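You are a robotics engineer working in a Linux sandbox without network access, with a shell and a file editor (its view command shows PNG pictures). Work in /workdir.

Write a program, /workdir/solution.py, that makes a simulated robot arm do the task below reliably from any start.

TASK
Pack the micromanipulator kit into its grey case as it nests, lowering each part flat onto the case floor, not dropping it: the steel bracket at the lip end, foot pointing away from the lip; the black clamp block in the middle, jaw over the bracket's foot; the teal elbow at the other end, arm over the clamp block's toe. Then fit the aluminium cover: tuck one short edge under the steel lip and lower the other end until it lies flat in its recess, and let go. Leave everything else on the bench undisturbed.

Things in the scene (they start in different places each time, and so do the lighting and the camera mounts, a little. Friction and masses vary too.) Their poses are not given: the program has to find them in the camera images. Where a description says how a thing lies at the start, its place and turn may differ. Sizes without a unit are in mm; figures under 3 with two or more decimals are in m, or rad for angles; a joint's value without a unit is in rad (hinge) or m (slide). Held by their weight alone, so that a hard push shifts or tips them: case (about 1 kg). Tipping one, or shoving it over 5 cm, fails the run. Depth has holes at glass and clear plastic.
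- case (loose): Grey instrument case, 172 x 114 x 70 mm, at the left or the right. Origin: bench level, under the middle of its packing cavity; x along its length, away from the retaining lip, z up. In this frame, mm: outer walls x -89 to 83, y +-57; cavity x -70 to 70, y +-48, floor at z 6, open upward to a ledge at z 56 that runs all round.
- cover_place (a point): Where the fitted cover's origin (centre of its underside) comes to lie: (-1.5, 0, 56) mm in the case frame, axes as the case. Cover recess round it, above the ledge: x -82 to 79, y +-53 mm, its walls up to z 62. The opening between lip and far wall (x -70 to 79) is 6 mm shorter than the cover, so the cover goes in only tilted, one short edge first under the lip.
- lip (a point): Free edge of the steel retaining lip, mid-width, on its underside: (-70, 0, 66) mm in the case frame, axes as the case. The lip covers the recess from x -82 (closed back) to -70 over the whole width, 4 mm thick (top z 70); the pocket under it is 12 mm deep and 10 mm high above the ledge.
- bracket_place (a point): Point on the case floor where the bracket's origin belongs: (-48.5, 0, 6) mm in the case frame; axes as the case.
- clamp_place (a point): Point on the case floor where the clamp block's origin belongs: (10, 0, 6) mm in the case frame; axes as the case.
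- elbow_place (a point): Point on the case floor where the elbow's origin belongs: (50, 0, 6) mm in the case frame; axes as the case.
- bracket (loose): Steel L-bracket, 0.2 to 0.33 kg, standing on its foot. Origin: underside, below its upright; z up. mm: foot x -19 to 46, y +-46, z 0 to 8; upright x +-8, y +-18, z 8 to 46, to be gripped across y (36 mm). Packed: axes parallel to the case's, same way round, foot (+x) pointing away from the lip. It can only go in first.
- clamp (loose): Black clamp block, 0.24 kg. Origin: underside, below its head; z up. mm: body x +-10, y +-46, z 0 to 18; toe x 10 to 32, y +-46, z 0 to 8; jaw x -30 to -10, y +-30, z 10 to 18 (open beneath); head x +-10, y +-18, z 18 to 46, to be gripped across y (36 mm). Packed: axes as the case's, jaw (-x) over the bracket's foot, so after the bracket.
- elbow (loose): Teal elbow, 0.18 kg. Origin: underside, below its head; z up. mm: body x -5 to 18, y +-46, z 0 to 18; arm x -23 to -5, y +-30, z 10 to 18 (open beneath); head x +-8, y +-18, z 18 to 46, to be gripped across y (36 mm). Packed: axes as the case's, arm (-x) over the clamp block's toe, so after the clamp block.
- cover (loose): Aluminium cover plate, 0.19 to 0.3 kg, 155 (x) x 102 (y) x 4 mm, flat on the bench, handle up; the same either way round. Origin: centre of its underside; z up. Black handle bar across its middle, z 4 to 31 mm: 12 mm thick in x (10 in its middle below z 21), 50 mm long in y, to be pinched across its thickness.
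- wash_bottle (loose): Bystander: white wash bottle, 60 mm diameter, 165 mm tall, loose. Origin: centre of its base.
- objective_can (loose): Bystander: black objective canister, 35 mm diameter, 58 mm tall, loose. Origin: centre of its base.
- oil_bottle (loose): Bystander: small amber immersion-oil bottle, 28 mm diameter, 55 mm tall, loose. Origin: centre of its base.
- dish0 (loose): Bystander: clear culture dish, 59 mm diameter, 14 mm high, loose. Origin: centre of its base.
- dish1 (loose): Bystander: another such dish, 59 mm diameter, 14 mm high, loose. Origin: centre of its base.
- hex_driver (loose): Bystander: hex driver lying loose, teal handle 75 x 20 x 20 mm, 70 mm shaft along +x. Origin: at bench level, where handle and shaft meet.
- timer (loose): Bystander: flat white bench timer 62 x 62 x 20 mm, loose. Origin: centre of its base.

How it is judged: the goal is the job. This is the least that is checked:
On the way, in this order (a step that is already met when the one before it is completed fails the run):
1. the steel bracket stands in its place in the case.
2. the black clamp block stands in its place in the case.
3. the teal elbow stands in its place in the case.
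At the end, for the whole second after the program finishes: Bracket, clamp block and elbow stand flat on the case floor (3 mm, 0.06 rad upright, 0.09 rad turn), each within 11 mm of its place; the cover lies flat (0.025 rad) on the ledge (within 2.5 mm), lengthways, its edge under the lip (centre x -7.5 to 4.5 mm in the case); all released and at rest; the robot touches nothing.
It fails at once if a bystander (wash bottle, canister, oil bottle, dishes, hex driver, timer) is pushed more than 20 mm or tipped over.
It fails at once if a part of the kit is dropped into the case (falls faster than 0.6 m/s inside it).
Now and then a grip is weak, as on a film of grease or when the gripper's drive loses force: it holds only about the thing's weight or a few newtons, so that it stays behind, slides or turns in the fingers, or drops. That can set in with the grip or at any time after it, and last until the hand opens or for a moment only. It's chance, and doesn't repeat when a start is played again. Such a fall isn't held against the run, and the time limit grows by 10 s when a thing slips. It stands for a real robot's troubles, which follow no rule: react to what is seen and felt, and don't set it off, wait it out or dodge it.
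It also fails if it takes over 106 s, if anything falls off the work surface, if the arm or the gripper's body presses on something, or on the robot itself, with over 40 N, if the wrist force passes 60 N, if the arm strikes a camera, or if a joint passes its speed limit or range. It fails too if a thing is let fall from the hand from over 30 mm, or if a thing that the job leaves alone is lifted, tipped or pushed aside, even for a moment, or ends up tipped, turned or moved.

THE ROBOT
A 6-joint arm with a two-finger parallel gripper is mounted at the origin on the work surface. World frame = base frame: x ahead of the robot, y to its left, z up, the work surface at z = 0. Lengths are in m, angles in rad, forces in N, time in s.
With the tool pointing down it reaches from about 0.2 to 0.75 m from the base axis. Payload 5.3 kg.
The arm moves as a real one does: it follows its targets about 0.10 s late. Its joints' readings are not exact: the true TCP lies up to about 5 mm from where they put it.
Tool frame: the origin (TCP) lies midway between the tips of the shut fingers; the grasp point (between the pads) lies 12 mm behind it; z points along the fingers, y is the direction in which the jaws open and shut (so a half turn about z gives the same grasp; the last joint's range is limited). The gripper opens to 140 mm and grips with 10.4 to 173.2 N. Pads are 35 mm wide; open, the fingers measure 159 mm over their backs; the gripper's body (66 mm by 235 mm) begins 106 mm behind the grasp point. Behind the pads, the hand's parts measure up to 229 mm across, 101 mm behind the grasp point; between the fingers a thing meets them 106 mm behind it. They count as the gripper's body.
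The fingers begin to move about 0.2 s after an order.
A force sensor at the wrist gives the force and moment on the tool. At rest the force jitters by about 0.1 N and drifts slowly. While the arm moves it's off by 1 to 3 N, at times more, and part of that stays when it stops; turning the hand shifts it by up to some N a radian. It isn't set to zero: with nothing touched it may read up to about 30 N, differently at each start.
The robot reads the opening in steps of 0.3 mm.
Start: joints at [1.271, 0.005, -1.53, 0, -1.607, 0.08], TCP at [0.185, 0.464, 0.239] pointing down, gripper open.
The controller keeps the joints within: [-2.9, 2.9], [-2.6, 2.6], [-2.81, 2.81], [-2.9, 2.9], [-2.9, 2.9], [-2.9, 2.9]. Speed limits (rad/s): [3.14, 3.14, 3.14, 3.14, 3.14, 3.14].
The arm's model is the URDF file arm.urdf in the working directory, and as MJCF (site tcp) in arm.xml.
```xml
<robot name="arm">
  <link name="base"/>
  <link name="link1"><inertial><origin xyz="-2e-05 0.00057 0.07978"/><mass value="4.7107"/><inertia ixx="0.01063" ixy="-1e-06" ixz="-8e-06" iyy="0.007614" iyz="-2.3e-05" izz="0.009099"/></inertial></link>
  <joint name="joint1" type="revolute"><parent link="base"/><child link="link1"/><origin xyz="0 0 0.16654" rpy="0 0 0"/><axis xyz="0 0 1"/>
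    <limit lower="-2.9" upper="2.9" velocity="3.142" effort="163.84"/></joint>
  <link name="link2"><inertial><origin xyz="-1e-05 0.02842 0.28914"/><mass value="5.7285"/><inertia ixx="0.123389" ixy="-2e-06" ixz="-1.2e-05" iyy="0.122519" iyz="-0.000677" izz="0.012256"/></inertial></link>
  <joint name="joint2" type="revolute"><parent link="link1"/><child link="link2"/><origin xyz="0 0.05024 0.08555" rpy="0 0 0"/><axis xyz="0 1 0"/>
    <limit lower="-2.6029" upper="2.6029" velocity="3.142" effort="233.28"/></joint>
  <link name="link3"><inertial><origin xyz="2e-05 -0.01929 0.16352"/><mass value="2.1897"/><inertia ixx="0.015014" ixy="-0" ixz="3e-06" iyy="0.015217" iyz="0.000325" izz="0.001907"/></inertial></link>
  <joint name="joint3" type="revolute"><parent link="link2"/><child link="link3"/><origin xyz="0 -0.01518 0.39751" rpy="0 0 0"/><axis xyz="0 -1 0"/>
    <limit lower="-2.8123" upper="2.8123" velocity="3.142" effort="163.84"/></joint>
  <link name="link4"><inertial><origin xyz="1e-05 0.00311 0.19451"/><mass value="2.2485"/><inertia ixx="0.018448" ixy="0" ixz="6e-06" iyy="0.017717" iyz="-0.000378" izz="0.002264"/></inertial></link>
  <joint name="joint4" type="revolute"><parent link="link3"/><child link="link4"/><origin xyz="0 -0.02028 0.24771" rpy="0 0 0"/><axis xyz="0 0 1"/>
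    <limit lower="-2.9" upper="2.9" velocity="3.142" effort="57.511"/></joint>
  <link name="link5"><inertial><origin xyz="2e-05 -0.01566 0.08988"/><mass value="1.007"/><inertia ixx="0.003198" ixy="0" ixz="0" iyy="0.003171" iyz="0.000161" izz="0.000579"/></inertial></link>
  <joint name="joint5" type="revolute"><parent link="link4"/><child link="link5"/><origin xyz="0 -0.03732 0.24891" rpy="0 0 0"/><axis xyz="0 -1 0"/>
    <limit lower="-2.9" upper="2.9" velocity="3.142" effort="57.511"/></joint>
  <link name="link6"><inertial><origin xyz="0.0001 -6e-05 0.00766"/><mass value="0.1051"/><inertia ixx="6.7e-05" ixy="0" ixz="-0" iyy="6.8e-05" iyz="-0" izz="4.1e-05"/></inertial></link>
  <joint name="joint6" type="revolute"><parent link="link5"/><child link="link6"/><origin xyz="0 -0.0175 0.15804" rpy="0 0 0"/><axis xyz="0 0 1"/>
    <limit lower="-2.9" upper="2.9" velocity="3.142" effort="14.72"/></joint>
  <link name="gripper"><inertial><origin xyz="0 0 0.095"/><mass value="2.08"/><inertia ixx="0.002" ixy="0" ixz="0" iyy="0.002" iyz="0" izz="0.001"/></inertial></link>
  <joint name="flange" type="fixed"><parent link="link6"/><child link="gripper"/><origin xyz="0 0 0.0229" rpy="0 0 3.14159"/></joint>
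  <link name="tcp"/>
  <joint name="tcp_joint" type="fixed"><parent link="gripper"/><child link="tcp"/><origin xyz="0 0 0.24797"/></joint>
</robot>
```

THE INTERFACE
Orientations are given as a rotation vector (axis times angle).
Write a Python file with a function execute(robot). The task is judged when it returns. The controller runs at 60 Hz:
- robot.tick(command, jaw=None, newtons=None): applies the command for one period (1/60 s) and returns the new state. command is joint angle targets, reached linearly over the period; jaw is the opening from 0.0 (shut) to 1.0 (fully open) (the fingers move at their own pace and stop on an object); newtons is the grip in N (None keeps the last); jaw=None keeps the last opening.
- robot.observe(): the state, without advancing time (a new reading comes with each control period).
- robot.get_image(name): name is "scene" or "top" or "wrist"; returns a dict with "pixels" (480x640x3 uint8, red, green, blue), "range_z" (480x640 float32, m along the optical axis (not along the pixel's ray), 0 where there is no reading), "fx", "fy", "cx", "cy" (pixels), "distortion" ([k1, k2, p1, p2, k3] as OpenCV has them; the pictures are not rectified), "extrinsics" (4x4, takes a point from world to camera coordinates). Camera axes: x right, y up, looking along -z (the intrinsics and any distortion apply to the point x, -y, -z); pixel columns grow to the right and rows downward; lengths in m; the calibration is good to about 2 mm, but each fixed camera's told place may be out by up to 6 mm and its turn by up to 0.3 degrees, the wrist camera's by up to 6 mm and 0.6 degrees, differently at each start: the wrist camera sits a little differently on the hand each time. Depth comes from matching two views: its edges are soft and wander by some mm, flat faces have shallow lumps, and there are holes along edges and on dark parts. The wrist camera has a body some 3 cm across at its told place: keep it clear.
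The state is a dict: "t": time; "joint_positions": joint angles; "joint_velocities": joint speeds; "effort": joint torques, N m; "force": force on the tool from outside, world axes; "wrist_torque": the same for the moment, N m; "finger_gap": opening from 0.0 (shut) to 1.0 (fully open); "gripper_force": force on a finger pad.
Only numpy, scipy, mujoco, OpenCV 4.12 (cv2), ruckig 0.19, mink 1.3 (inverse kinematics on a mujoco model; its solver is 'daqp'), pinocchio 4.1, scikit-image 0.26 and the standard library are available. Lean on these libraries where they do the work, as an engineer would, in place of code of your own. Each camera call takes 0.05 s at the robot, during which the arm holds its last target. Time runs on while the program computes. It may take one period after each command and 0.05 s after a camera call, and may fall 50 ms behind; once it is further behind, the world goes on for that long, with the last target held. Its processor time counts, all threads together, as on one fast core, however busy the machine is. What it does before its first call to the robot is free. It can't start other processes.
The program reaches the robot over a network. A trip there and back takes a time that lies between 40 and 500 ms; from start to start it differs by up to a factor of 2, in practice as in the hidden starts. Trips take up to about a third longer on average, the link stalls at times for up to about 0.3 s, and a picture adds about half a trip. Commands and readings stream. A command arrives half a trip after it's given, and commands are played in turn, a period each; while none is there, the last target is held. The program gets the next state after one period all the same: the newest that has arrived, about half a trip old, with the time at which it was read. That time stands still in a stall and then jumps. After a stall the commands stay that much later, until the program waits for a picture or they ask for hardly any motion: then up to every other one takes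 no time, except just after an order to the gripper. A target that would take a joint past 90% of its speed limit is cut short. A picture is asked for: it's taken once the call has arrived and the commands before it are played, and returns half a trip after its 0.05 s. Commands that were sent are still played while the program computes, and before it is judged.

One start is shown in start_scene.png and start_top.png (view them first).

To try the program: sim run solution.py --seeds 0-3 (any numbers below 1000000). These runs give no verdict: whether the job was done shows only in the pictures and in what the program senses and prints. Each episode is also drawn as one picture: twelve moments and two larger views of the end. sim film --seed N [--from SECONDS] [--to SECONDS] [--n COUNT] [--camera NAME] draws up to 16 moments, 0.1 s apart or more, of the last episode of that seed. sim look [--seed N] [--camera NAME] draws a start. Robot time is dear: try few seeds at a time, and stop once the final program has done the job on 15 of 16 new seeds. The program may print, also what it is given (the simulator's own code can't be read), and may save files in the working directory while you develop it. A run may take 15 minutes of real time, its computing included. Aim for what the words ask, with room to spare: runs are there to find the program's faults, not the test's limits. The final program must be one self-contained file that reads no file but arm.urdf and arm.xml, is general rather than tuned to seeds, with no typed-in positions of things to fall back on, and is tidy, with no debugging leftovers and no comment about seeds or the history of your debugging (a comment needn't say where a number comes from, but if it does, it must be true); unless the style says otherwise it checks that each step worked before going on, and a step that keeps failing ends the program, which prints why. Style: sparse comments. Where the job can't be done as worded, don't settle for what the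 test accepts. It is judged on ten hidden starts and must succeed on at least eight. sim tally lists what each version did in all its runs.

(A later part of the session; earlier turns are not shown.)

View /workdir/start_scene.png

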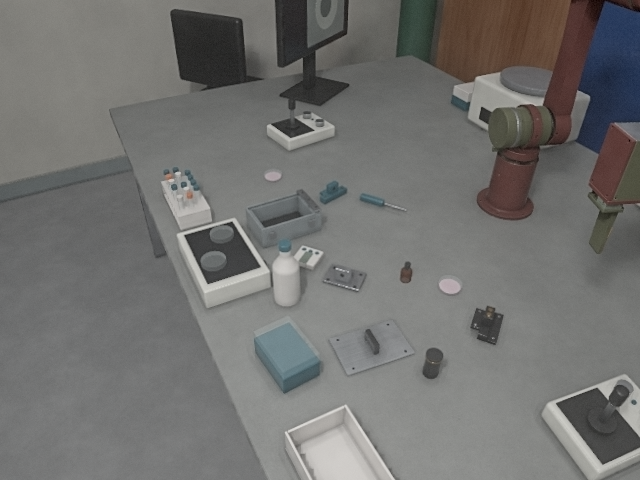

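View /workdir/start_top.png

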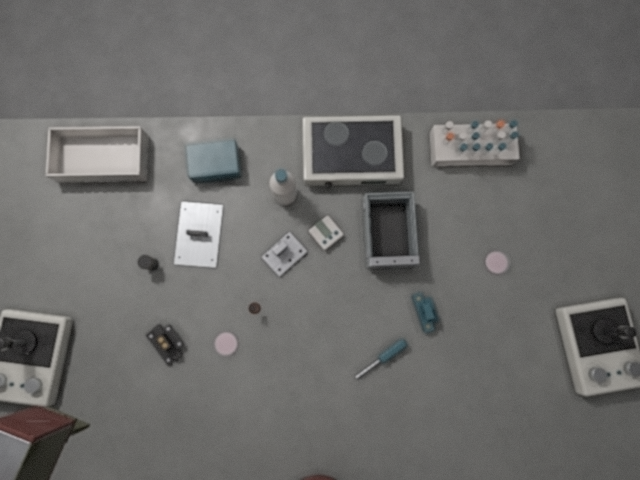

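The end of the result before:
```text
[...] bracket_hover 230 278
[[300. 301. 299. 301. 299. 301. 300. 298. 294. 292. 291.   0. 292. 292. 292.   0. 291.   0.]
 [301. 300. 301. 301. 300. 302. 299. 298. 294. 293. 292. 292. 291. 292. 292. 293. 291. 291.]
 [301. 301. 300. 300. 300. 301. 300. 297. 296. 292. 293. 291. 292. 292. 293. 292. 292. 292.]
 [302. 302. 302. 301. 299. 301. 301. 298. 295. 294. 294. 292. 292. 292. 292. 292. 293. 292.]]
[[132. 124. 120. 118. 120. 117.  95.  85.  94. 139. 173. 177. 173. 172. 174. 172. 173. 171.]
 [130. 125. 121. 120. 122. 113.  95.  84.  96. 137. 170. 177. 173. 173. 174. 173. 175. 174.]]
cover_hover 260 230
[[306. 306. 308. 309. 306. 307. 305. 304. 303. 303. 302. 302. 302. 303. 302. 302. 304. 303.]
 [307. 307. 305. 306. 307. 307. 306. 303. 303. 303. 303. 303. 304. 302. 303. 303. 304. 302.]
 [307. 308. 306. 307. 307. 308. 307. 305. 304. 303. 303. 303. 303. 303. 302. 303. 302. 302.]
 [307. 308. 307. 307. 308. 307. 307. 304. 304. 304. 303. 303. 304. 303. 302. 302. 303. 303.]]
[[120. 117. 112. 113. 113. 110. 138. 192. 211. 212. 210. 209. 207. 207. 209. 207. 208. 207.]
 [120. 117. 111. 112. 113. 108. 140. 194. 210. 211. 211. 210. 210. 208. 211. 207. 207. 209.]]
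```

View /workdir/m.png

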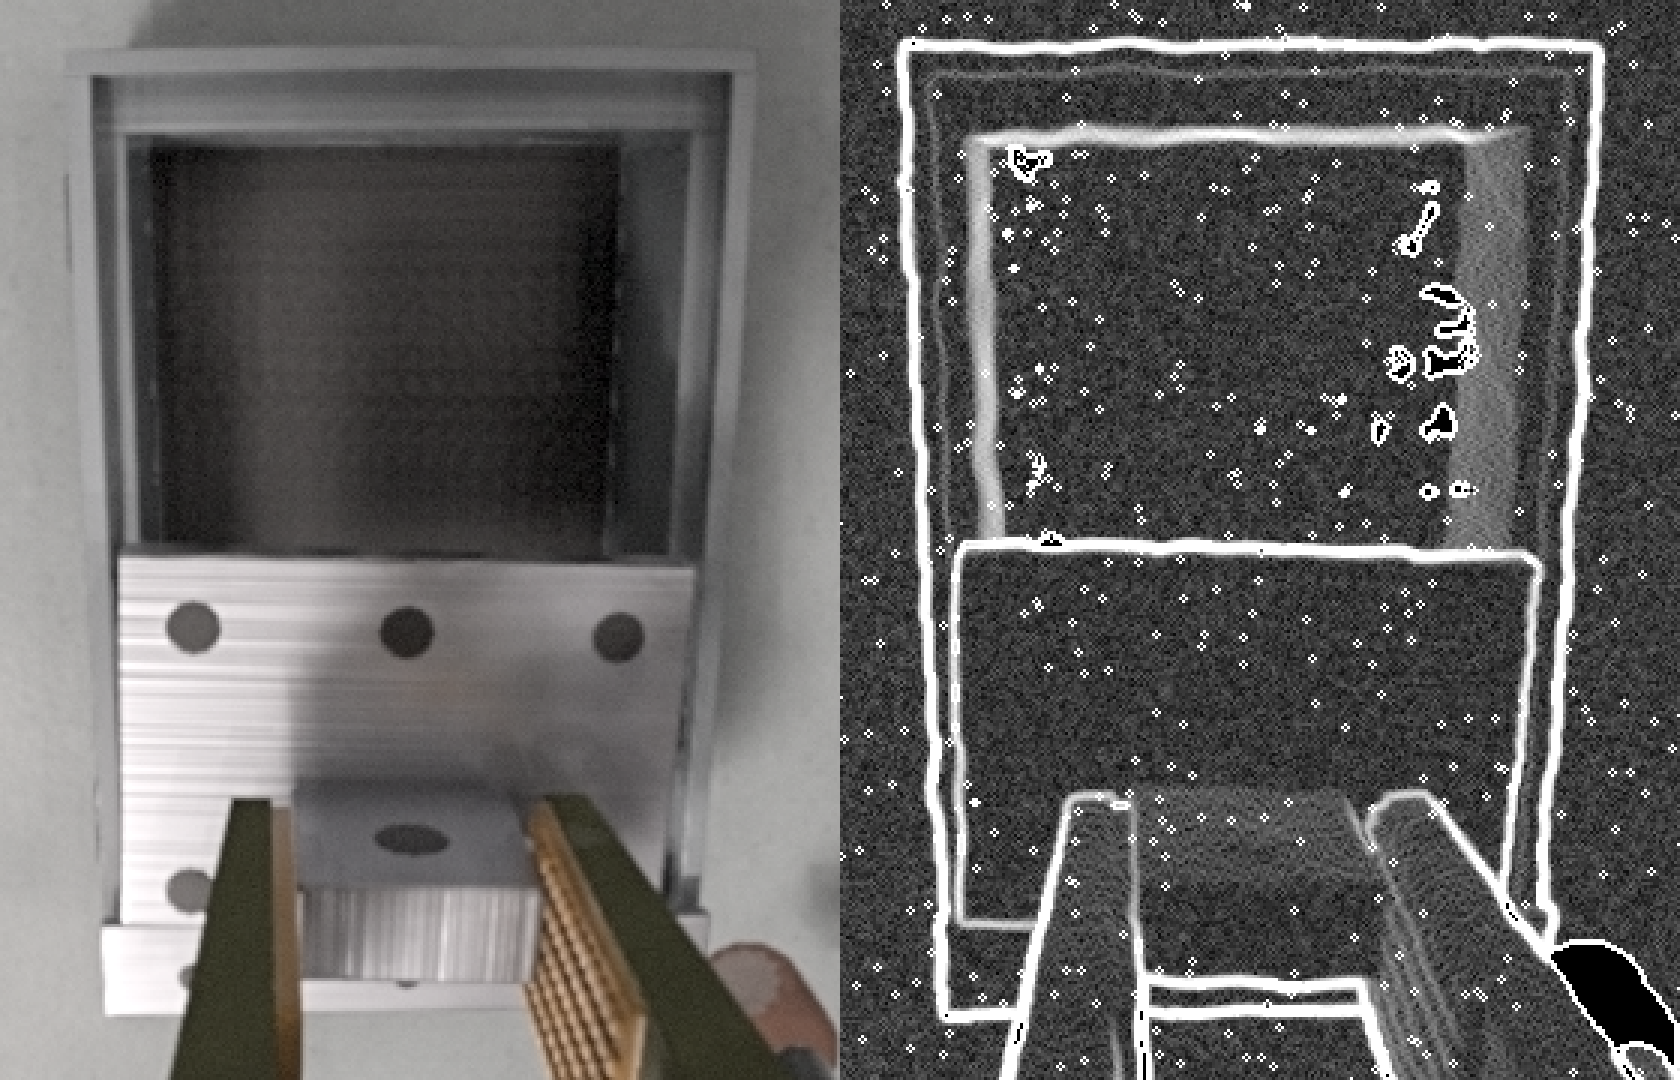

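```bash
cd /workdir; cat > dev/p1.py <<'E'
"""Pack the micromanipulator kit into its case and fit the cover."""
import itertools

import cv2
import mink
import mujoco
import numpy as np
import ruckig
from scipy import ndimage
from scipy.spatial.transform import Rotation

MM = 1e-3
DT = 1 / 60


class Failure(Exception):
    """A step that cannot be completed."""


# ---------------------------------------------------------------- geometry

def pose(x=0.0, y=0.0, z=0.0, yaw=0.0, pitch=0.0, roll=0.0):
    T = np.eye(4)
    T[:3, :3] = Rotation.from_euler("ZYX", [yaw, pitch, roll]).as_matrix()
    T[:3, 3] = x, y, z
    return T


def inv(T):
    return np.linalg.inv(T)


def apply(T, points):
    return points @ T[:3, :3].T + T[:3, 3]


def raised(T, height):
    return pose(z=height) @ T


def yaw_of(T):
    return np.arctan2(T[1, 0] - T[0, 1], T[0, 0] + T[1, 1])


def tilt_of(T):
    return np.arccos(np.clip(T[2, 2], -1, 1))


def upright(T, z=0.0):
    return pose(T[0, 3], T[1, 3], z, yaw_of(T))


def difference(A, B):
    """Distance and angle between two poses."""
    return (np.linalg.norm(A[:3, 3] - B[:3, 3]),
            Rotation.from_matrix(A[:3, :3].T @ B[:3, :3]).magnitude())


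def box_distance(boxes, points):
    """Signed distance from points to a union of boxes."""
    d = np.maximum(boxes[:, :, 0] - points[:, None], points[:, None] - boxes[:, :, 1])
    return (np.linalg.norm(np.maximum(d, 0), axis=2) + np.minimum(d.max(2), 0)).min(1)


class Shape:
    """A union of boxes (mm), with samples of its faces and its convex edges."""

    def __init__(self, *boxes, step=2.5 * MM):
        self.boxes = np.array(boxes, float).reshape(-1, 3, 2) * MM
        self.low, self.high = self.boxes[:, :, 0].min(0), self.boxes[:, :, 1].max(0)
        self.corners = np.array([c for b in self.boxes for c in itertools.product(*b)])
        self.centre = (self.low + self.high) / 2
        self.radius = np.linalg.norm(self.corners[:, :2], axis=1).max()
        axes, faces, edges = np.eye(3), [], []
        for box in self.boxes:
            ticks = [np.linspace(a + 2 * MM, b - 2 * MM, max(1, int((b - a) / step))) for a, b in box]
            for i, s in itertools.product(range(3), (0, 1)):
                n = axes[i] * (2 * s - 1)
                grid = [[box[k, s]] if k == i else ticks[k] for k in range(3)]
                p = np.array(list(itertools.product(*grid)))
                p = p[box_distance(self.boxes, p + 2 * MM * n) > 1.5 * MM]
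                faces.append(np.c_[p, np.tile(n, (len(p), 1))])
                for j, t in itertools.product(range(i + 1, 3), (0, 1)):
                    m = axes[j] * (2 * t - 1)
                    p = np.array(list(itertools.product(*grid[:j], [box[j, t]], *grid[j + 1:])))
                    for side in (n + m, n - m, m - n):
                        p = p[box_distance(self.boxes, p + 0.3 * MM * side) > 0]
                    edges.append(np.c_[p, np.tile(np.r_[n, m], (len(p), 1))])
        self.faces, self.edges = np.vstack(faces), np.vstack(edges)

    def cast(self, origin, rays):
        """Where rays first meet the shape, in ray lengths."""
        slope = 1 / np.where(rays == 0, 1e-12, rays).T
        hit = np.full(len(rays), np.inf)
        for box in self.boxes:
            a, b = (box[:, :1] - origin[:, None]) * slope, (box[:, 1:] - origin[:, None]) * slope
            enter, leave = np.minimum(a, b).max(0), np.maximum(a, b).min(0)
            hit = np.where((enter < leave) & (enter < hit), enter, hit)
        return hit


SHAPES = {
    "case": Shape((-89, 83, -57, 57, 0, 6), (-89, -70, -48, 48, 6, 56), (70, 83, -48, 48, 6, 56),
                  (-89, 83, 48, 57, 6, 56), (-89, 83, -57, -48, 6, 56), (-89, -82, -57, 57, 56, 66),
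                  (79, 83, -53, 53, 56, 62), (-82, 83, 53, 57, 56, 62), (-82, 83, -57, -53, 56, 62),
                  (-89, -70, -57, 57, 66, 70), step=3.5 * MM),
    "bracket": Shape((-19, 46, -46, 46, 0, 8), (-8, 8, -18, 18, 8, 46)),
    "clamp": Shape((-10, 10, -46, 46, 0, 18), (10, 32, -46, 46, 0, 8),
                   (-30, -10, -30, 30, 10, 18), (-10, 10, -18, 18, 18, 46)),
    "elbow": Shape((-5, 18, -46, 46, 0, 18), (-23, -5, -30, 30, 10, 18), (-8, 8, -18, 18, 18, 46)),
    "cover": Shape((-77.5, 77.5, -51, 51, 0, 4), (-6, 6, -25, 25, 4, 31), step=3 * MM),
}


# ---------------------------------------------------------------- vision

class View:
    """A depth picture and the pose of its camera (x right, y down, z ahead)."""

    rays_by_lens = {}

    def __init__(self, image):
        self.K = np.array([[image["fx"], 0, image["cx"]], [0, image["fy"], image["cy"]], [0, 0, 1]])
        self.distortion = np.array(image["distortion"], float)
        self.camera = inv(np.array(image["extrinsics"])) @ np.diag([1.0, -1, -1, 1])
        depth = np.array(image["range_z"], np.float32)
        weight = cv2.GaussianBlur((depth > 0).astype(np.float32), (5, 5), 0.9)
        smooth = cv2.GaussianBlur(depth, (5, 5), 0.9) / np.maximum(weight, 1e-6)
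        self.depth = np.where(weight > 0.4, smooth, np.nan).astype(np.float32)
        lens = self.K.tobytes() + self.distortion.tobytes()
        if lens not in self.rays_by_lens:
            pixels = np.indices(depth.shape, np.float32)[::-1].reshape(2, -1).T
            xy = cv2.undistortPoints(pixels[:, None].copy(), self.K, self.distortion)
            self.rays_by_lens[lens] = np.dstack([xy.reshape(*depth.shape, 2), np.ones_like(depth)])
        self.rays = self.rays_by_lens[lens]

    def points(self, stride=1):
        p = (self.rays[::stride, ::stride] * self.depth[::stride, ::stride, None]).reshape(-1, 3)
        return apply(self.camera, p[np.isfinite(p[:, 2])])

    def pixels(self, p):
        """Pixels of points given in the camera's frame."""
        x, y = p[:, 0] / p[:, 2], p[:, 1] / p[:, 2]
        k1, k2, p1, p2, k3 = self.distortion
        r2 = np.minimum(x * x + y * y, 1.0)
        gain = 1 + r2 * (k1 + r2 * (k2 + r2 * k3))
        u = x * gain + 2 * p1 * x * y + p2 * (r2 + 2 * x * x)
        v = y * gain + 2 * p2 * x * y + p1 * (r2 + 2 * y * y)
        return np.c_[u, v] * self.K[[0, 1], [0, 1]] + self.K[:2, 2]

    def depth_at(self, pixels):
        return ndimage.map_coordinates(self.depth, [pixels[..., 1], pixels[..., 0]], order=1, cval=np.nan)

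    def level(self, pivot):
        """Turn the view about pivot and shift it so that the bench is z = 0; return the shift."""
        p = self.points(6)
        p = p[abs(p[:, 2]) < 15 * MM]
        if len(p) < 200:
            raise Failure("the bench is not in view")
        A = np.c_[p[:, :2] - pivot[:2], np.ones(len(p))]
        keep = abs(p[:, 2] - np.percentile(p[:, 2], 30)) < 5 * MM
        for band in (4, 3, 2, 2):
            plane = np.linalg.lstsq(A[keep], p[keep, 2], rcond=None)[0]
            keep = abs(A @ plane - p[:, 2]) < band * MM
        turn = pose(*pivot) @ pose(pitch=plane[0], roll=-plane[1]) @ pose(*-pivot)
        self.camera = raised(turn @ self.camera, -plane[2])
        return plane[2]

    def visible(self, shape, T):
        """The face samples and the outline samples that the shape doesn't hide itself."""
        eye = apply(inv(T), self.camera[:3, 3])
        f, e = shape.faces, shape.edges
        f = f[np.einsum("ij,ij->i", eye - f[:, :3], f[:, 3:]) > 0.02]
        a, b = (np.einsum("ij,ij->i", eye - e[:, :3], e[:, k:k + 3]) for k in (3, 6))
        e = e[a * b < 0]
        return (f[shape.cast(eye, f[:, :3] - eye) > 0.998], e[shape.cast(eye, e[:, :3] - eye) > 0.998])

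    def face_errors(self, faces, to_camera):
        """Each sample's normal, its distance from the surface seen, and the same along the ray."""
        p, n = apply(to_camera, faces[:, :3]), faces[:, 3:] @ to_camera[:3, :3].T
        along = self.depth_at(self.pixels(p)) - p[:, 2]
        return p, n, along * np.einsum("ij,ij->i", n, p) / p[:, 2], along

    def edge_errors(self, edges, to_camera, reach):
        """Each outline sample's outward normal and its distance from the nearest step in depth."""
        R = to_camera[:3, :3].T
        p, a, b = apply(to_camera, edges[:, :3]), edges[:, 3:6] @ R, edges[:, 6:] @ R
        n = np.cross(np.cross(a, b), p)
        n *= (np.sign(np.einsum("ij,ij->i", n, a + b)) / np.linalg.norm(n, axis=1))[:, None]
        start = self.pixels(p)
        out = (self.pixels(p + MM * n) - start) / MM
        scale = np.linalg.norm(out, axis=1)
        half = int(reach * self.K[0, 0] / p[:, 2].mean()) + 5
        s = np.arange(-half, half + 1.0)
        z = self.depth_at(start[:, None] + s[:, None] * (out / scale[:, None])[:, None])
        rise = z[:, 2:] - z[:, :-2]
        left, mid, right = rise[:, 2:-4], rise[:, 3:-3], rise[:, 4:-2]
        is_step = (mid > 1.3 * MM) & (mid >= left) & (mid > right) & (z[:, 7:-1] - z[:, 1:-7] > 2.5 * MM)
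        is_step &= abs(z[:, :-8] - p[:, 2:]) < reach + 5 * MM
        rows, k = np.arange(len(p)), np.where(is_step, abs(s[4:-4]), np.inf).argmin(1)
        left, mid, right = left[rows, k], mid[rows, k], right[rows, k]
        offset = s[4:-4][k] + 0.5 * (right - left) / np.maximum(2 * mid - left - right, 1e-9)
        return p, n, np.where(is_step[rows, k], offset / scale, np.nan)

    def fit(self, shape, T, free=(0, 1, 2, 3, 4, 5), reaches=(12, 9, 6, 4, 3, 2, 2, 2)):
        """Refine a pose. free picks from turns about, then shifts along, the world's axes."""
        free, R = list(free), self.camera[:3, :3]
        for i, reach in enumerate(np.array(reaches) * MM):
            if i % 3 == 0:
                faces, edges = self.visible(shape, T)
            if len(faces) < 10 or len(edges) < 10:
                break
            to_camera, centre = inv(self.camera) @ T, apply(T, shape.centre)
            p, n, r, along = self.face_errors(faces, to_camera)
            r[abs(along) > 3 * reach + 3 * MM] = np.nan
            pe, ne, re = self.edge_errors(edges, to_camera, reach)
            weight = np.r_[np.full(len(r), 0.3), np.ones(len(re))]
            p, n, r = np.vstack([p, pe]), np.vstack([n, ne]) @ R.T, np.r_[r, re]
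            ok = abs(r) < reach
            weight = weight[ok] * (1 - (r[ok] / reach) ** 2) ** 2
            J = np.c_[np.cross(apply(self.camera, p[ok]) - centre, n[ok]), n[ok]][:, free]
            damping = np.diag(np.repeat([1e-3, 0.5], 3)[free])
            step = np.zeros(6)
            step[free] = np.linalg.solve(J.T @ (J * weight[:, None]) + damping, J.T @ (weight * r[ok]))
            move = pose(*centre + step[3:])
            move[:3, :3] = Rotation.from_rotvec(step[:3]).as_matrix()
            T = move @ pose(*-centre) @ T
        return T

    def agreement(self, shape, T):
        """Shares of the shape's samples that the picture confirms, and that it sees through."""
        faces, _ = self.visible(shape, T)
        _, _, r, along = self.face_errors(faces, inv(self.camera) @ T)
        confirmed = (abs(r) < 1.8 * MM).sum()
        refuted = ((abs(r) > 2.5 * MM) & (along > 0)).sum()
        return confirmed / max(len(faces), 1), refuted / max(confirmed + refuted, 1)
E
cat > dev/t1.py <<'E'
from p1 import *
import pickle,time
from util import fk
np.set_printoptions(precision=2,suppress=True,linewidth=220)
log,ims=pickle.load(open('data/c2.pkl','rb'))
X=inv(fk(ims[0][2]['joint_positions']))@View(ims[0][1]).camera
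def desc(T): return np.r_[T[:3,3]*1000,np.degrees(Rotation.from_matrix(T[:3,:3]).as_euler('ZYX'))]
def draw(img,v,sh,T,k=3):
    eye=apply(inv(T),v.camera[:3,3]); e=sh.edges[:,:3]; e=e[sh.cast(eye,e-eye)>.998]
    for u in v.pixels(apply(inv(v.camera)@T,e)): cv2.circle(img,tuple(np.round((u+.5)*k-.5).astype(int)),1,(0,0,255),-1)
P0={'case':pose(.561,.168,0,5.886),'elbow':pose(.521,.377,0,5.266),'bracket':pose(.51,-.017,0,4.868),'clamp':pose(.513,-.451,0,1.836),'cover':pose(.562,-.273,0,4.273)}
held={}; out=[]
if __name__=='__main__':
 for tag,im,s,k in ims[1:]:
    t0=time.process_time(); v=View(im); tool=v.camera@inv(X); b=v.level(tool[:3,3]); lv=v.camera@inv(X); tool=raised(tool,-b)
    img=cv2.resize(im['pixels'][...,::-1],None,fx=3,fy=3,interpolation=cv2.INTER_CUBIC)
    n=tag.split('_')[0]; print(tag,'bench',round(b*1000,2),'lev',desc(lv@inv(tool))[3:])
    if tag.endswith('case'):
        for fr in((2,3,4,5),range(6)):
            T=v.fit(SHAPES['case'],P0['case'],fr); print('   case',desc(T),np.array(v.agreement(SHAPES['case'],T)))
        draw(img,v,SHAPES['case'],T)
    if n!='case':
        T=v.fit(SHAPES[n],lv@held[n] if tag.endswith('case') else P0[n]); held[n]=inv(lv)@T; draw(img,v,SHAPES[n],T)
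        print('   ',n,desc(T),'inhand',desc(pose(roll=np.pi)@held[n]),np.array(v.agreement(SHAPES[n],T)),round(time.process_time()-t0,3))
    if tag.endswith('_case'): out.append(img[400:1350,480:1650])
 cv2.imwrite('m.png',np.vstack([np.hstack(out[:2]),np.hstack(out[2:])]))
E
OMP_NUM_THREADS=1 python dev/t1.py
```

View /workdir/m.png

```text
case bench 0.51 lev [-0.   -0.02 -0.29]
   case [552.67 165.35   0.51 -22.09   0.     0.  ] [0.86 0.01]
   case [552.67 165.33   0.51 -22.09  -0.01  -0.03] [0.86 0.01]
elbow_hover bench 0.32 lev [ 0.    0.32 -0.17]
    elbow [512.46 375.23   0.06 -58.12   0.03  -0.09] inhand [ -2.94  -7.97 -80.     0.18  -0.01   0.26] [0.97 0.01] 0.05
elbow_low bench 0.38 lev [ 0.    0.31 -0.17]
    elbow [512.37 375.01  -0.04 -58.25   0.08   0.08] inhand [ -2.72  -8.17 -25.51   0.03   0.06   0.45] [0.88 0.  ] 0.039
elbow_grip bench 0.37 lev [ 0.    0.31 -0.17]
    elbow [518.02 378.19   0.09 -59.34   0.16   0.11] inhand [ -2.43  -1.79 -25.36  -1.06   0.14   0.47] [0.85 0.  ] 0.039
elbow_case bench 0.36 lev [-0.   -0.02 -0.29]
   case [552.45 165.07   0.47 -22.06   0.     0.  ] [0.39 0.  ]
   case [552.36 164.89   0.45 -22.06   0.02  -0.26] [0.39 0.  ]
    elbow [604.16 147.72  82.29 -23.92   0.35   0.15] inhand [ -2.63  -1.75 -25.32  -1.16   0.51   0.43] [0.8  0.03] 0.139
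bracket_hover bench 0.88 lev [ 0.    0.32 -0.07]
    bracket [503.45 -16.67   0.02 -80.99  -0.05  -0.07] inhand [ -0.57  -6.54 -79.92   0.12  -0.1    0.17] [0.99 0.  ] 0.04
bracket_low bench 0.94 lev [-0.    0.32 -0.07]
    bracket [503.09 -16.74   0.03 -80.73  -0.13  -0.01] inhand [ -1.4   -6.6  -24.92   0.33  -0.11   0.32] [0.9 0. ] 0.049
bracket_grip bench 0.93 lev [ 0.    0.32 -0.07]
    bracket [508.33 -16.66   0.02 -82.8   -0.09  -0.04] inhand [ -0.67  -1.47 -24.88  -1.74  -0.06   0.29] [0.89 0.  ] 0.04
bracket_case bench 0.67 lev [ 0.   -0.   -0.29]
   case [552.75 165.51   0.49 -22.1    0.     0.  ] [0.49 0.  ]
   case [552.76 165.45   0.47 -22.09  -0.04  -0.07] [0.49 0.  ]
    bracket [514.88 185.65  82.63 -24.36   0.01  -0.02] inhand [ -0.91  -1.48 -24.88  -1.6    0.12   0.26] [0.86 0.02] 0.135
clamp_hover bench 0.14 lev [ 0.    0.21 -0.22]
    clamp [ 503.82 -451.78    0.04  107.      0.31   -0.03] inhand [  -2.65   -8.41  -81.25 -178.19    0.09   -0.31] [0.89 0.  ] 0.043
clamp_low bench 0.19 lev [-0.    0.22 -0.21]
    clamp [ 503.59 -451.63    0.01  106.83    0.34    0.1 ] inhand [  -1.89   -9.11  -25.62 -178.34    0.22   -0.16] [0.79 0.  ] 0.058
clamp_grip bench 0.2 lev [-0.    0.21 -0.22]
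    clamp [ 510.87 -450.21    0.12  104.94   -0.04    0.13] inhand [ -1.35  -1.73 -25.47 179.76  -0.17  -0.12] [0.75 0.  ] 0.045
clamp_case bench 0.49 lev [ 0.   -0.02 -0.29]
   case [552.63 165.26   0.38 -22.04   0.     0.  ] [0.53 0.  ]
   case [552.7  165.24   0.33 -22.05  -0.12   0.  ] [0.53 0.  ]
    clamp [568.22 162.93  81.94 156.99   0.12   0.18] inhand [ -1.33  -1.82 -25.47 179.76   0.02  -0.08] [0.69 0.05] 0.148
cover_hover bench 0.38 lev [-0.   -0.11 -0.38]
    cover [ 552.46 -276.58    0.02 -114.5     0.02    0.1 ] inhand [ -8.04  -6.74 -80.7  -89.31   0.33  -0.25] [0.86 0.  ] 0.045
cover_low bench 0.49 lev [ 0.   -0.13 -0.39]
    cover [ 552.2  -276.53   -0.04 -114.28    0.      0.14] inhand [ -7.44  -7.26 -11.43 -89.11   0.32  -0.14] [0.75 0.  ] 0.057
cover_grip bench 0.47 lev [-0.   -0.11 -0.39]
    cover [ 554.54 -271.4     0.04 -115.02   -0.02    0.05] inhand [ -7.5   -1.66 -11.34 -89.86   0.3   -0.21] [0.81 0.  ] 0.043
cover_case bench 0.53 lev [ 0.   -0.54  0.15]
   case [556.66 161.59   0.11 -22.02   0.     0.  ] [0.26 0.  ]
   case [556.67 161.69   0.02 -22.02   0.     0.13] [0.26 0.  ]
    cover [559.85 160.64  82.01 -22.56  -0.06   0.13] inhand [ -7.29  -1.69 -11.35 -89.82   0.38  -0.2 ] [0.78 0.03] 0.152
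```

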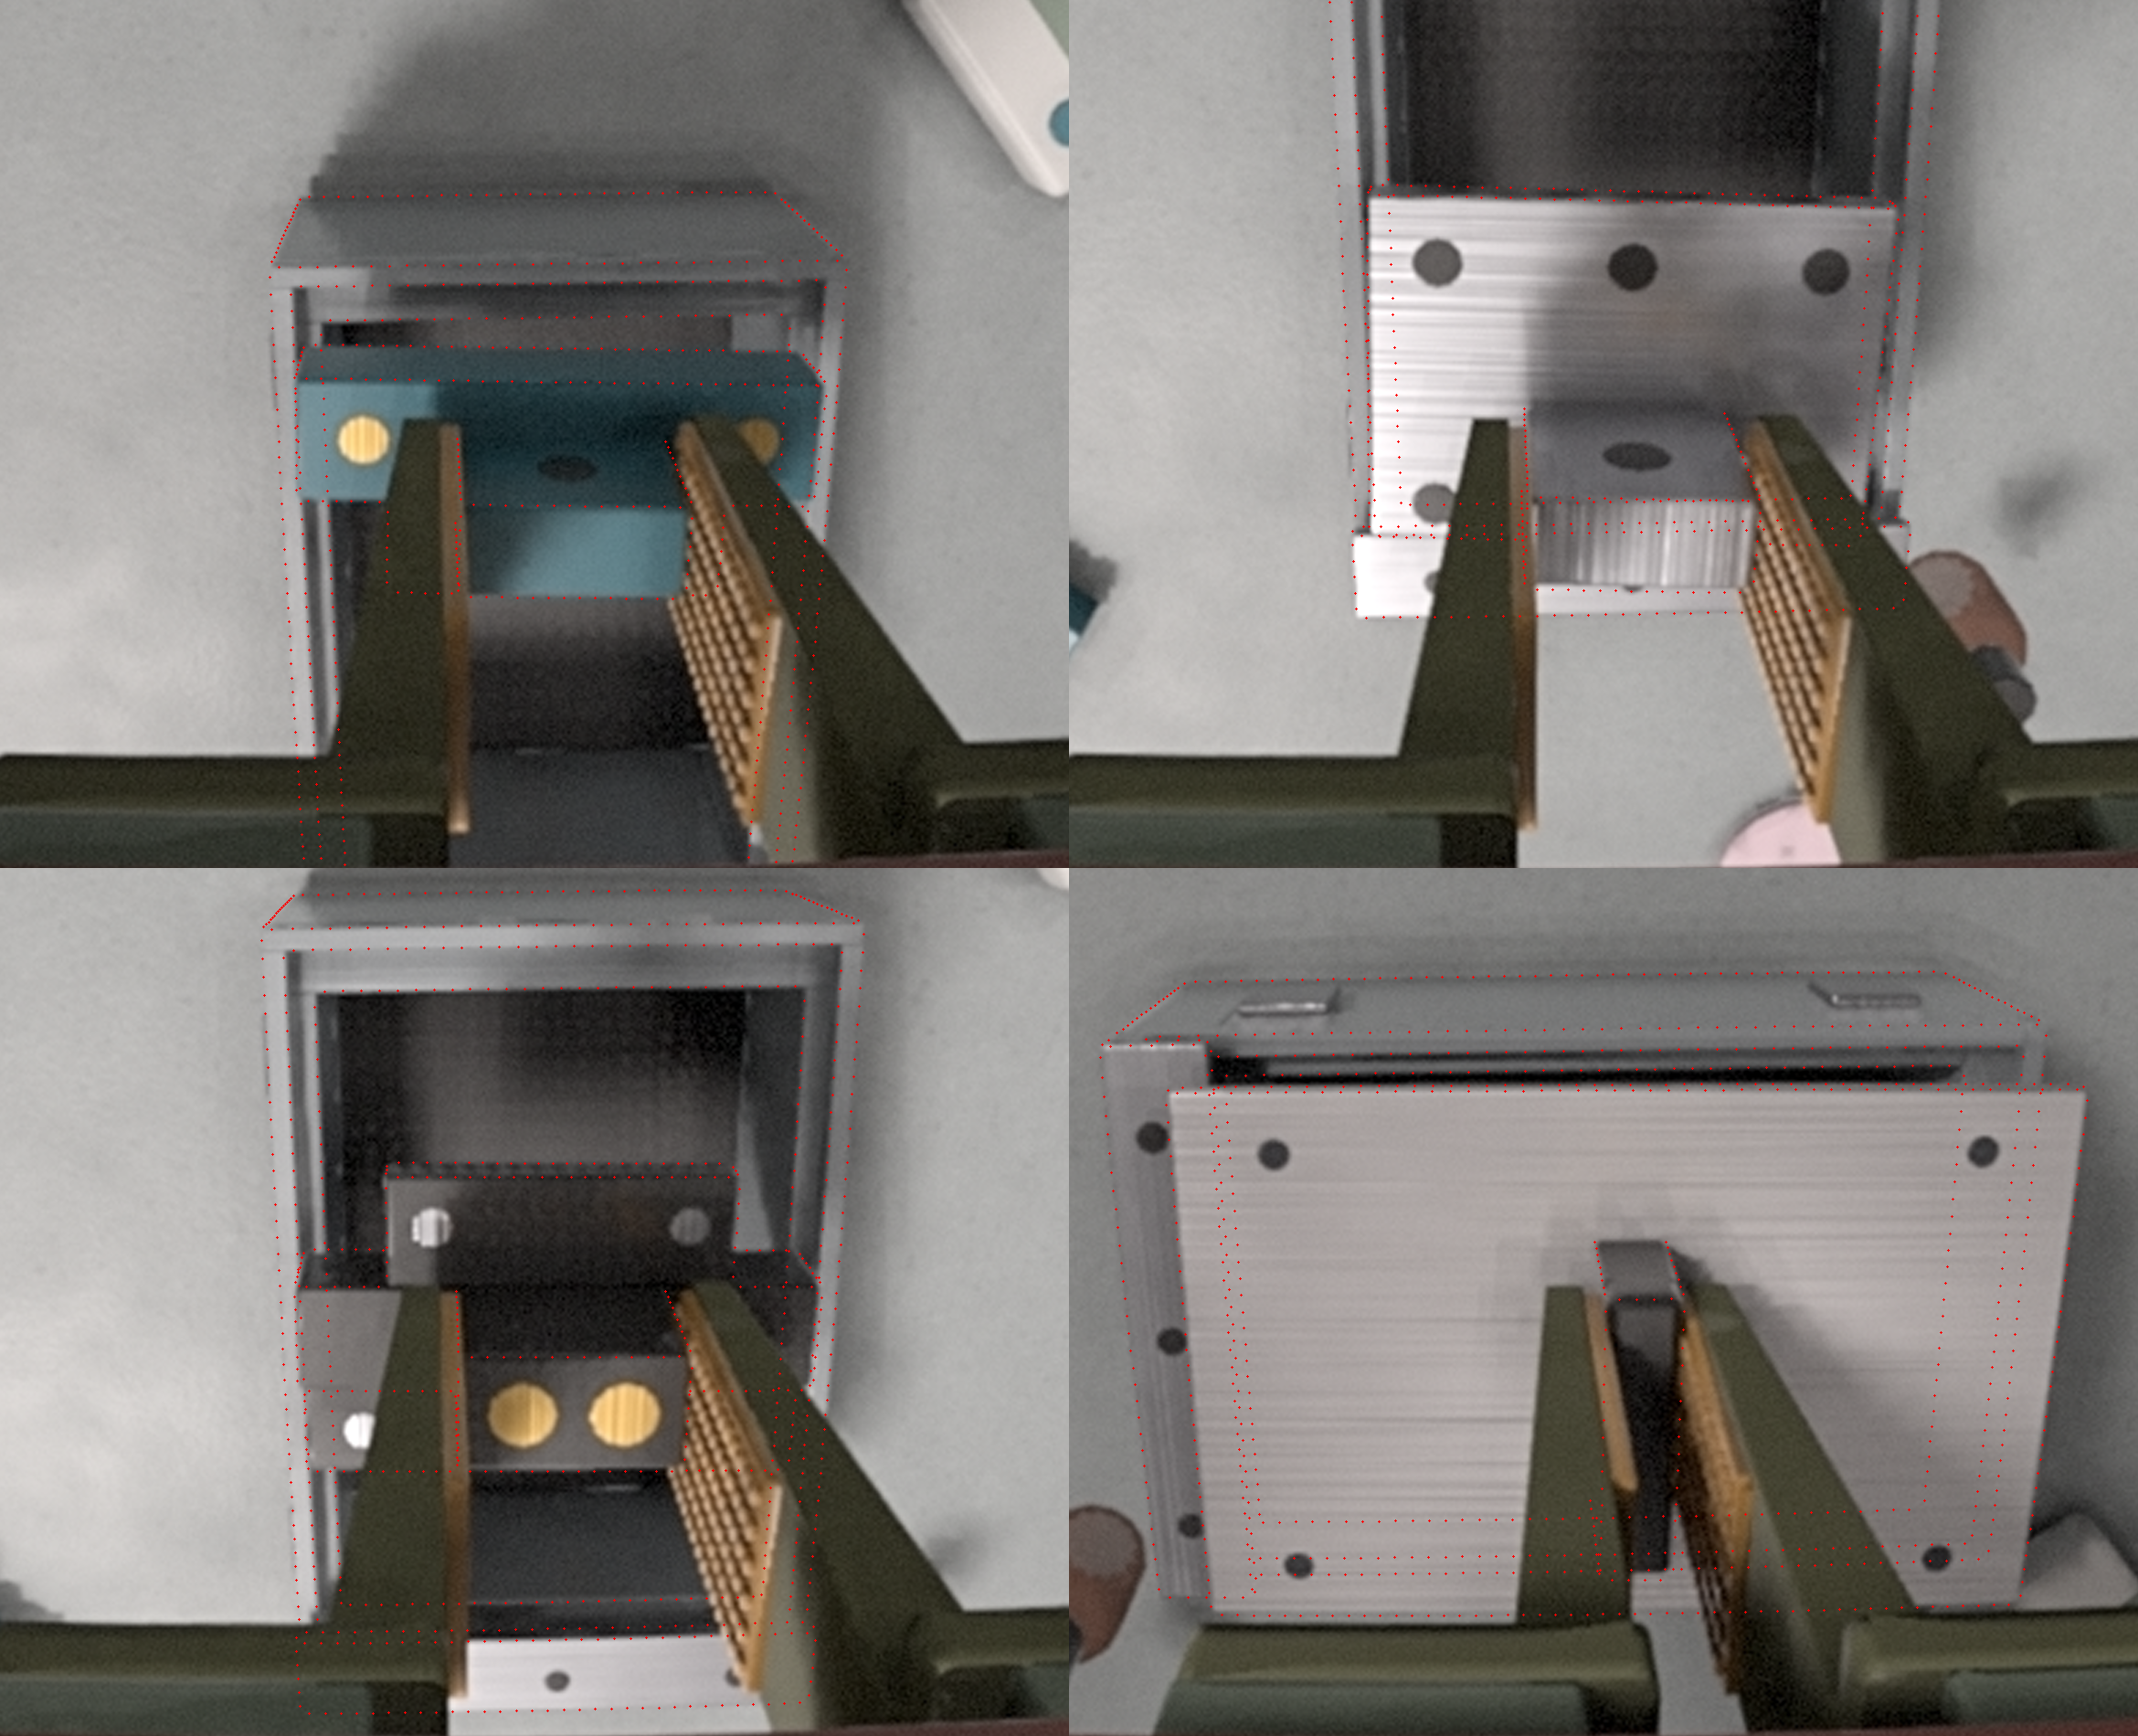

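```bash
cd /workdir; cat > dev/p2.py <<'E'


class Survey:
    """The bench as the top camera sees it: finds the kit, and keeps the rest as obstacles."""

    CELL = 5 * MM
    LOW, SIZE = np.array([0.12, -0.62]), (136, 248)

    def __init__(self, image):
        self.view = View(image)
        self.view.level(np.array([0.5, 0, 0]))
        p = self.view.points()
        cells = np.round((p[:, :2] - self.LOW) / self.CELL).astype(int)
        keep = (cells >= 0).all(1) & (cells < self.SIZE).all(1) & (p[:, 2] > -0.02) & (p[:, 2] < 0.2)
        self.points, cells = p[keep], np.ravel_multi_index(cells[keep].T, self.SIZE)
        count = np.bincount(cells, minlength=np.prod(self.SIZE))
        heights = np.bincount(cells, self.points[:, 2], len(count)) / np.maximum(count, 1)
        self.heights = np.clip(heights, 0, 0.08).reshape(self.SIZE).astype(np.float32)

    def guesses(self, name, count):
        """The upright poses whose height templates match best."""
        shape = SHAPES[name]
        n = int(shape.radius / self.CELL) + 2
        grid = np.c_[np.mgrid[-n:n + 1, -n:n + 1].reshape(2, -1).T * self.CELL, np.zeros((2 * n + 1) ** 2)]
        padded = np.pad(self.heights, n)
        yaws = np.radians(np.arange(0, 180 if name == "cover" else 360, 10))
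        errors = []
        for yaw in yaws:
            p = apply(pose(yaw=-yaw), grid)[:, None, :2]
            outside = np.maximum(shape.boxes[:, :2, 0] - p, p - shape.boxes[:, :2, 1]).max(2)
            cover = np.clip(0.5 - outside / self.CELL, 0, 1)
            template = (cover * shape.boxes[:, 2, 1]).max(1).reshape(2 * n + 1, -1).astype(np.float32)
            mask = (outside.min(1) < 8 * MM).reshape(template.shape).astype(np.float32)
            errors.append(cv2.matchTemplate(padded, template, cv2.TM_SQDIFF, mask=mask) / mask.sum())
        best, turn = np.min(errors, 0), np.argmin(errors, 0)
        peaks = np.argwhere(best == ndimage.minimum_filter(best, 9))
        peaks = peaks[np.argsort(best[tuple(peaks.T)])[:count]]
        return [pose(*self.LOW + ij * self.CELL, 0, yaws[turn[tuple(ij)]]) for ij in peaks]

    def locate(self):
        """The poses of case, parts and cover that together explain the picture best."""
        options = []
        for name, shape in SHAPES.items():
            found = []
            for guess in self.guesses(name, 2 if name in ("case", "cover") else 4):
                about = pose(*shape.centre[:2])
                for half_turn in (0,) if name == "cover" else (0, np.pi):
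                    T = guess @ about @ pose(yaw=half_turn) @ inv(about)
                    T = self.view.fit(shape, T, (2, 3, 4), (12, 9, 7, 6, 6))
                    found.append((self.view.evidence(shape, T), T))
            options.append(sorted(found, key=lambda f: -f[0])[:4])
        for choice in sorted(itertools.product(*options), key=lambda c: -sum(f[0] for f in c)):
            pairs = itertools.combinations([T[:2, 3] for _, T in choice], 2)
            if all(np.linalg.norm(a - b) > 35 * MM for a, b in pairs):
                return {name: T for name, (_, T) in zip(SHAPES, choice)}
        raise Failure("the kit is not to be seen from above")
E
cat >> dev/p1.py <<'E'

    def evidence(self, shape, T):
        """How much better the shape explains the picture round it than bare bench does."""
        corners = self.pixels(apply(inv(self.camera) @ T, shape.corners))
        (u0, v0), (u1, v1) = np.maximum(corners.min(0) - 3, 0).astype(int), (corners.max(0) + 4).astype(int)
        depth, rays = self.depth[v0:v1, u0:u1].ravel(), self.rays[v0:v1, u0:u1].reshape(-1, 3)
        to_shape = inv(T) @ self.camera
        bench = -self.camera[2, 3] / (rays @ self.camera[2, :3])
        drawn = np.minimum(shape.cast(to_shape[:3, 3], rays @ to_shape[:3, :3].T), bench)
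        return np.nansum(np.minimum(abs(depth - bench), 8 * MM) - np.minimum(abs(depth - drawn), 8 * MM))
E
cat dev/p1.py dev/p2.py > dev/p12.py
cat > dev/t2.py <<'E'
from p12 import *
import pickle,time
from util import fk
np.set_printoptions(precision=2,suppress=True,linewidth=220)
def desc(T): return np.r_[T[:3,3]*1000,np.degrees(Rotation.from_matrix(T[:3,:3]).as_euler('ZYX'))]
def fingers(g):
    b=[]
    for s in(1,-1):
        b.append((-17.5,17.5,*sorted((s*g,s*(g+3))),-63,0))
        for k in range(5): b.append((-17.5,17.5,*sorted((s*(g+3),s*(g+8+1.2*k))),-20*k-20,-20*k))
    return Shape(*b)
F=fingers(70)
for s in (0,1,2,3,4,5,6,7,8,10,11):
    o=pickle.load(open(f'data/top_{s}.pkl','rb')); t=time.process_time()
    S=Survey(o['top']); L=S.locate(); print(s,round(time.process_time()-t,2))
    for n,T in L.items():
        sh=SHAPES[n]; ab=pose(*sh.centre[:2]); T2=S.view.fit(sh,T@ab@pose(yaw=np.pi)@inv(ab),(2,3,4),(12,9,7,6,6))
        print('  ',n,desc(T)[:4],round(S.view.evidence(sh,T),2),round(S.view.evidence(sh,T2),2))
    v=View(o['wrist']); tool=fk(o['s']['joint_positions'])
    T=v.fit(F,tool,(3,4,5)); T6=v.fit(F,T)
    print('  hand',(inv(tool)@T)[:3,3]*1000,desc(inv(tool)@T6),np.array(v.agreement(F,T)), v.level(tool[:3,3])*1000)
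o=pickle.load(open(f'data/top_0.pkl','rb'));v=View(o['wrist2']); tool=fk(o['s']['joint_positions']);print(desc(inv(tool)@v.fit(fingers(21.05),tool,(3,4,5))))
E
OMP_NUM_THREADS=1 python dev/t2.py
```

```text
0 2.13
   case [561.84 168.49   0.   -22.57] 16.83 14.17
   bracket [509.65 -16.27   0.   -81.42] 5.37 4.13
   clamp [ 512.81 -451.53    0.    105.62] 5.43 2.25
   elbow [520.61 377.73   0.   -58.38] 3.31 1.87
   cover [ 562.24 -274.22    0.     64.55] 5.54 5.54
  hand [-3.73  2.41 -2.78] [-4.02  2.28 -2.59 -0.17 -0.42  0.16] [0.71 0.04] 0.7260031273347656
1 1.89
   case [ 618.23 -140.5     0.     20.35] 15.73 12.78
   bracket [456.48 457.72   0.   -27.27] 5.58 3.75
   clamp [ 421.9   -32.2     0.   -108.37] 4.23 1.41
   elbow [ 325.51 -314.5     0.    131.52] 3.17 2.03
   cover [522.97 146.16   0.    39.17] 9.21 9.2
  hand [-2.74 -3.4  -1.82] [-3.3  -3.27 -1.98 -0.13 -0.55 -0.14] [0.72 0.03] 1.0026409952590687
2 1.95
   case [ 552.3  -172.25    0.     -1.82] 15.27 12.97
   bracket [ 466.56 -423.7     0.   -147.95] 4.74 3.06
   clamp [410.52 383.26   0.   110.14] 4.67 1.73
   elbow [ 571.19    7.05   -0.   -152.38] 2.39 1.31
   cover [641.2  261.02   0.    44.79] 7.63 7.62
  hand [-4.9   1.64 -0.2 ] [-5.08  2.1  -0.48  0.23 -0.18 -0.59] [0.72 0.04] -0.9315738884277128
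3 1.96
   case [ 615.51 -173.45    0.      3.61] 16.05 12.92
   bracket [ 426.83  266.16    0.   -129.13] 5.52 4.08
   clamp [ 486.43 -437.4     0.    -72.79] 4.11 1.51
   elbow [511.67 115.39   0.    64.27] 2.49 1.5
   cover [635.81 145.22   0.   102.35] 7.12 7.12
  hand [ 0.07  0.72 -3.58] [-0.35  0.74 -3.63 -0.05 -0.43 -0.03] [0.71 0.02] 2.729028064528006
4 1.98
   case [586.97 224.41   0.   -19.49] 15.04 12.99
   bracket [513.88 117.39   0.   -80.31] 5.04 3.83
   clamp [ 404.89 -386.04    0.   -147.12] 4.27 1.5
   elbow [ 337.9   371.42    0.   -127.2 ] 3.34 2.05
   cover [ 481.46 -163.97    0.     32.13] 7.31 7.31
  hand [0.33 0.74 4.14] [-0.09  0.85  4.09 -0.35 -0.52 -0.08] [0.69 0.04] -6.178474983405275
5 1.92
   case [465.12 262.51   0.    16.21] 16.81 13.83
   bracket [318.24 333.33   0.    20.3 ] 5.99 4.46
   clamp [ 461.8  -378.92    0.     -0.4 ] 4.27 1.48
   elbow [449.2   99.27   0.   141.3 ] 2.39 1.39
   cover [ 570.71 -180.92   -0.     58.03] 6.33 6.32
  hand [3.54 2.11 2.28] [ 3.44  2.31  2.03  0.2  -0.17 -0.28] [0.68 0.04] -3.53905700807391
6 1.93
   case [588.18 299.34   0.    -4.91] 17.18 14.69
   bracket [ 640.38  -69.97   -0.   -146.72] 5.69 4.22
   clamp [ 393.71  275.11    0.   -153.24] 4.57 1.48
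   elbow [ 374.6  -383.89    0.    -10.84] 2.86 1.51
   cover [ 597.58 -237.62    0.      5.23] 8.32 8.34
  hand [-0.8   2.49 -4.58] [-1.44  2.55 -8.58 -0.1  -0.71 -0.05] [0.69 0.04] 2.8460674141165168
7 2.04
   case [655.29 132.78   0.     4.19] 16.07 11.99
   bracket [456.07 311.96   0.    14.08] 5.45 3.73
   clamp [ 475.14 -264.25    0.   -149.84] 4.33 1.33
   elbow [526.39 -28.42   0.   -37.5 ] 2.75 1.65
   cover [ 642.39 -271.7    -0.     17.19] 8.19 8.18
  hand [-0.69 -0.88 -1.46] [-1.01 -0.44 -2.1  -0.39 -0.32 -0.49] [0.71 0.04] 0.1879012180439758
8 2.05
   case [605.89 252.95   0.     0.14] 17.22 13.94
   bracket [ 386.95 -221.87    0.   -128.75] 5.52 3.72
   clamp [351.4  348.17   0.   139.38] 5.04 2.34
   elbow [ 565.69   18.6     0.   -166.69] 2.21 1.02
   cover [ 598.17 -241.87    0.     69.74] 7.76 7.76
  hand [-1.78 -1.38 -2.01] [-2.14 -1.04 -2.68  0.37 -0.35 -0.44] [0.71 0.03] 2.4917155039337
10 1.76
   case [554.92 291.69   0.   -16.53] 16.73 14.65
   bracket [576.19  90.82   0.    -2.66] 5.11 3.77
   clamp [ 473.46 -341.8     0.    -49.25] 4.69 2.13
   elbow [508.18 452.95   0.   -53.84] 3.37 1.88
   cover [ 624.39 -245.3     0.      4.54] 6.4 6.38
  hand [-3.9  -3.28  1.83] [-4.05 -3.42  2.08 -0.12 -0.16  0.18] [0.71 0.02] -3.065061352037037
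11 1.75
   case [543.94 135.42   0.   -21.65] 15.23 13.0
   bracket [ 384.93 -355.33    0.    122.36] 5.81 3.81
   clamp [515.75 -12.86   0.    76.48] 4.08 1.35
   elbow [ 455.92  407.8     0.   -155.47] 2.89 1.65
   cover [ 503.17 -140.77   -0.    164.14] 7.19 7.18
  hand [-5.15  2.66  1.51] [-5.69  3.42  0.32 -0.02 -0.58 -0.91] [0.72 0.05] -1.4854664068712917
[-3.65  2.37 -1.91  0.    0.    0.  ]
```

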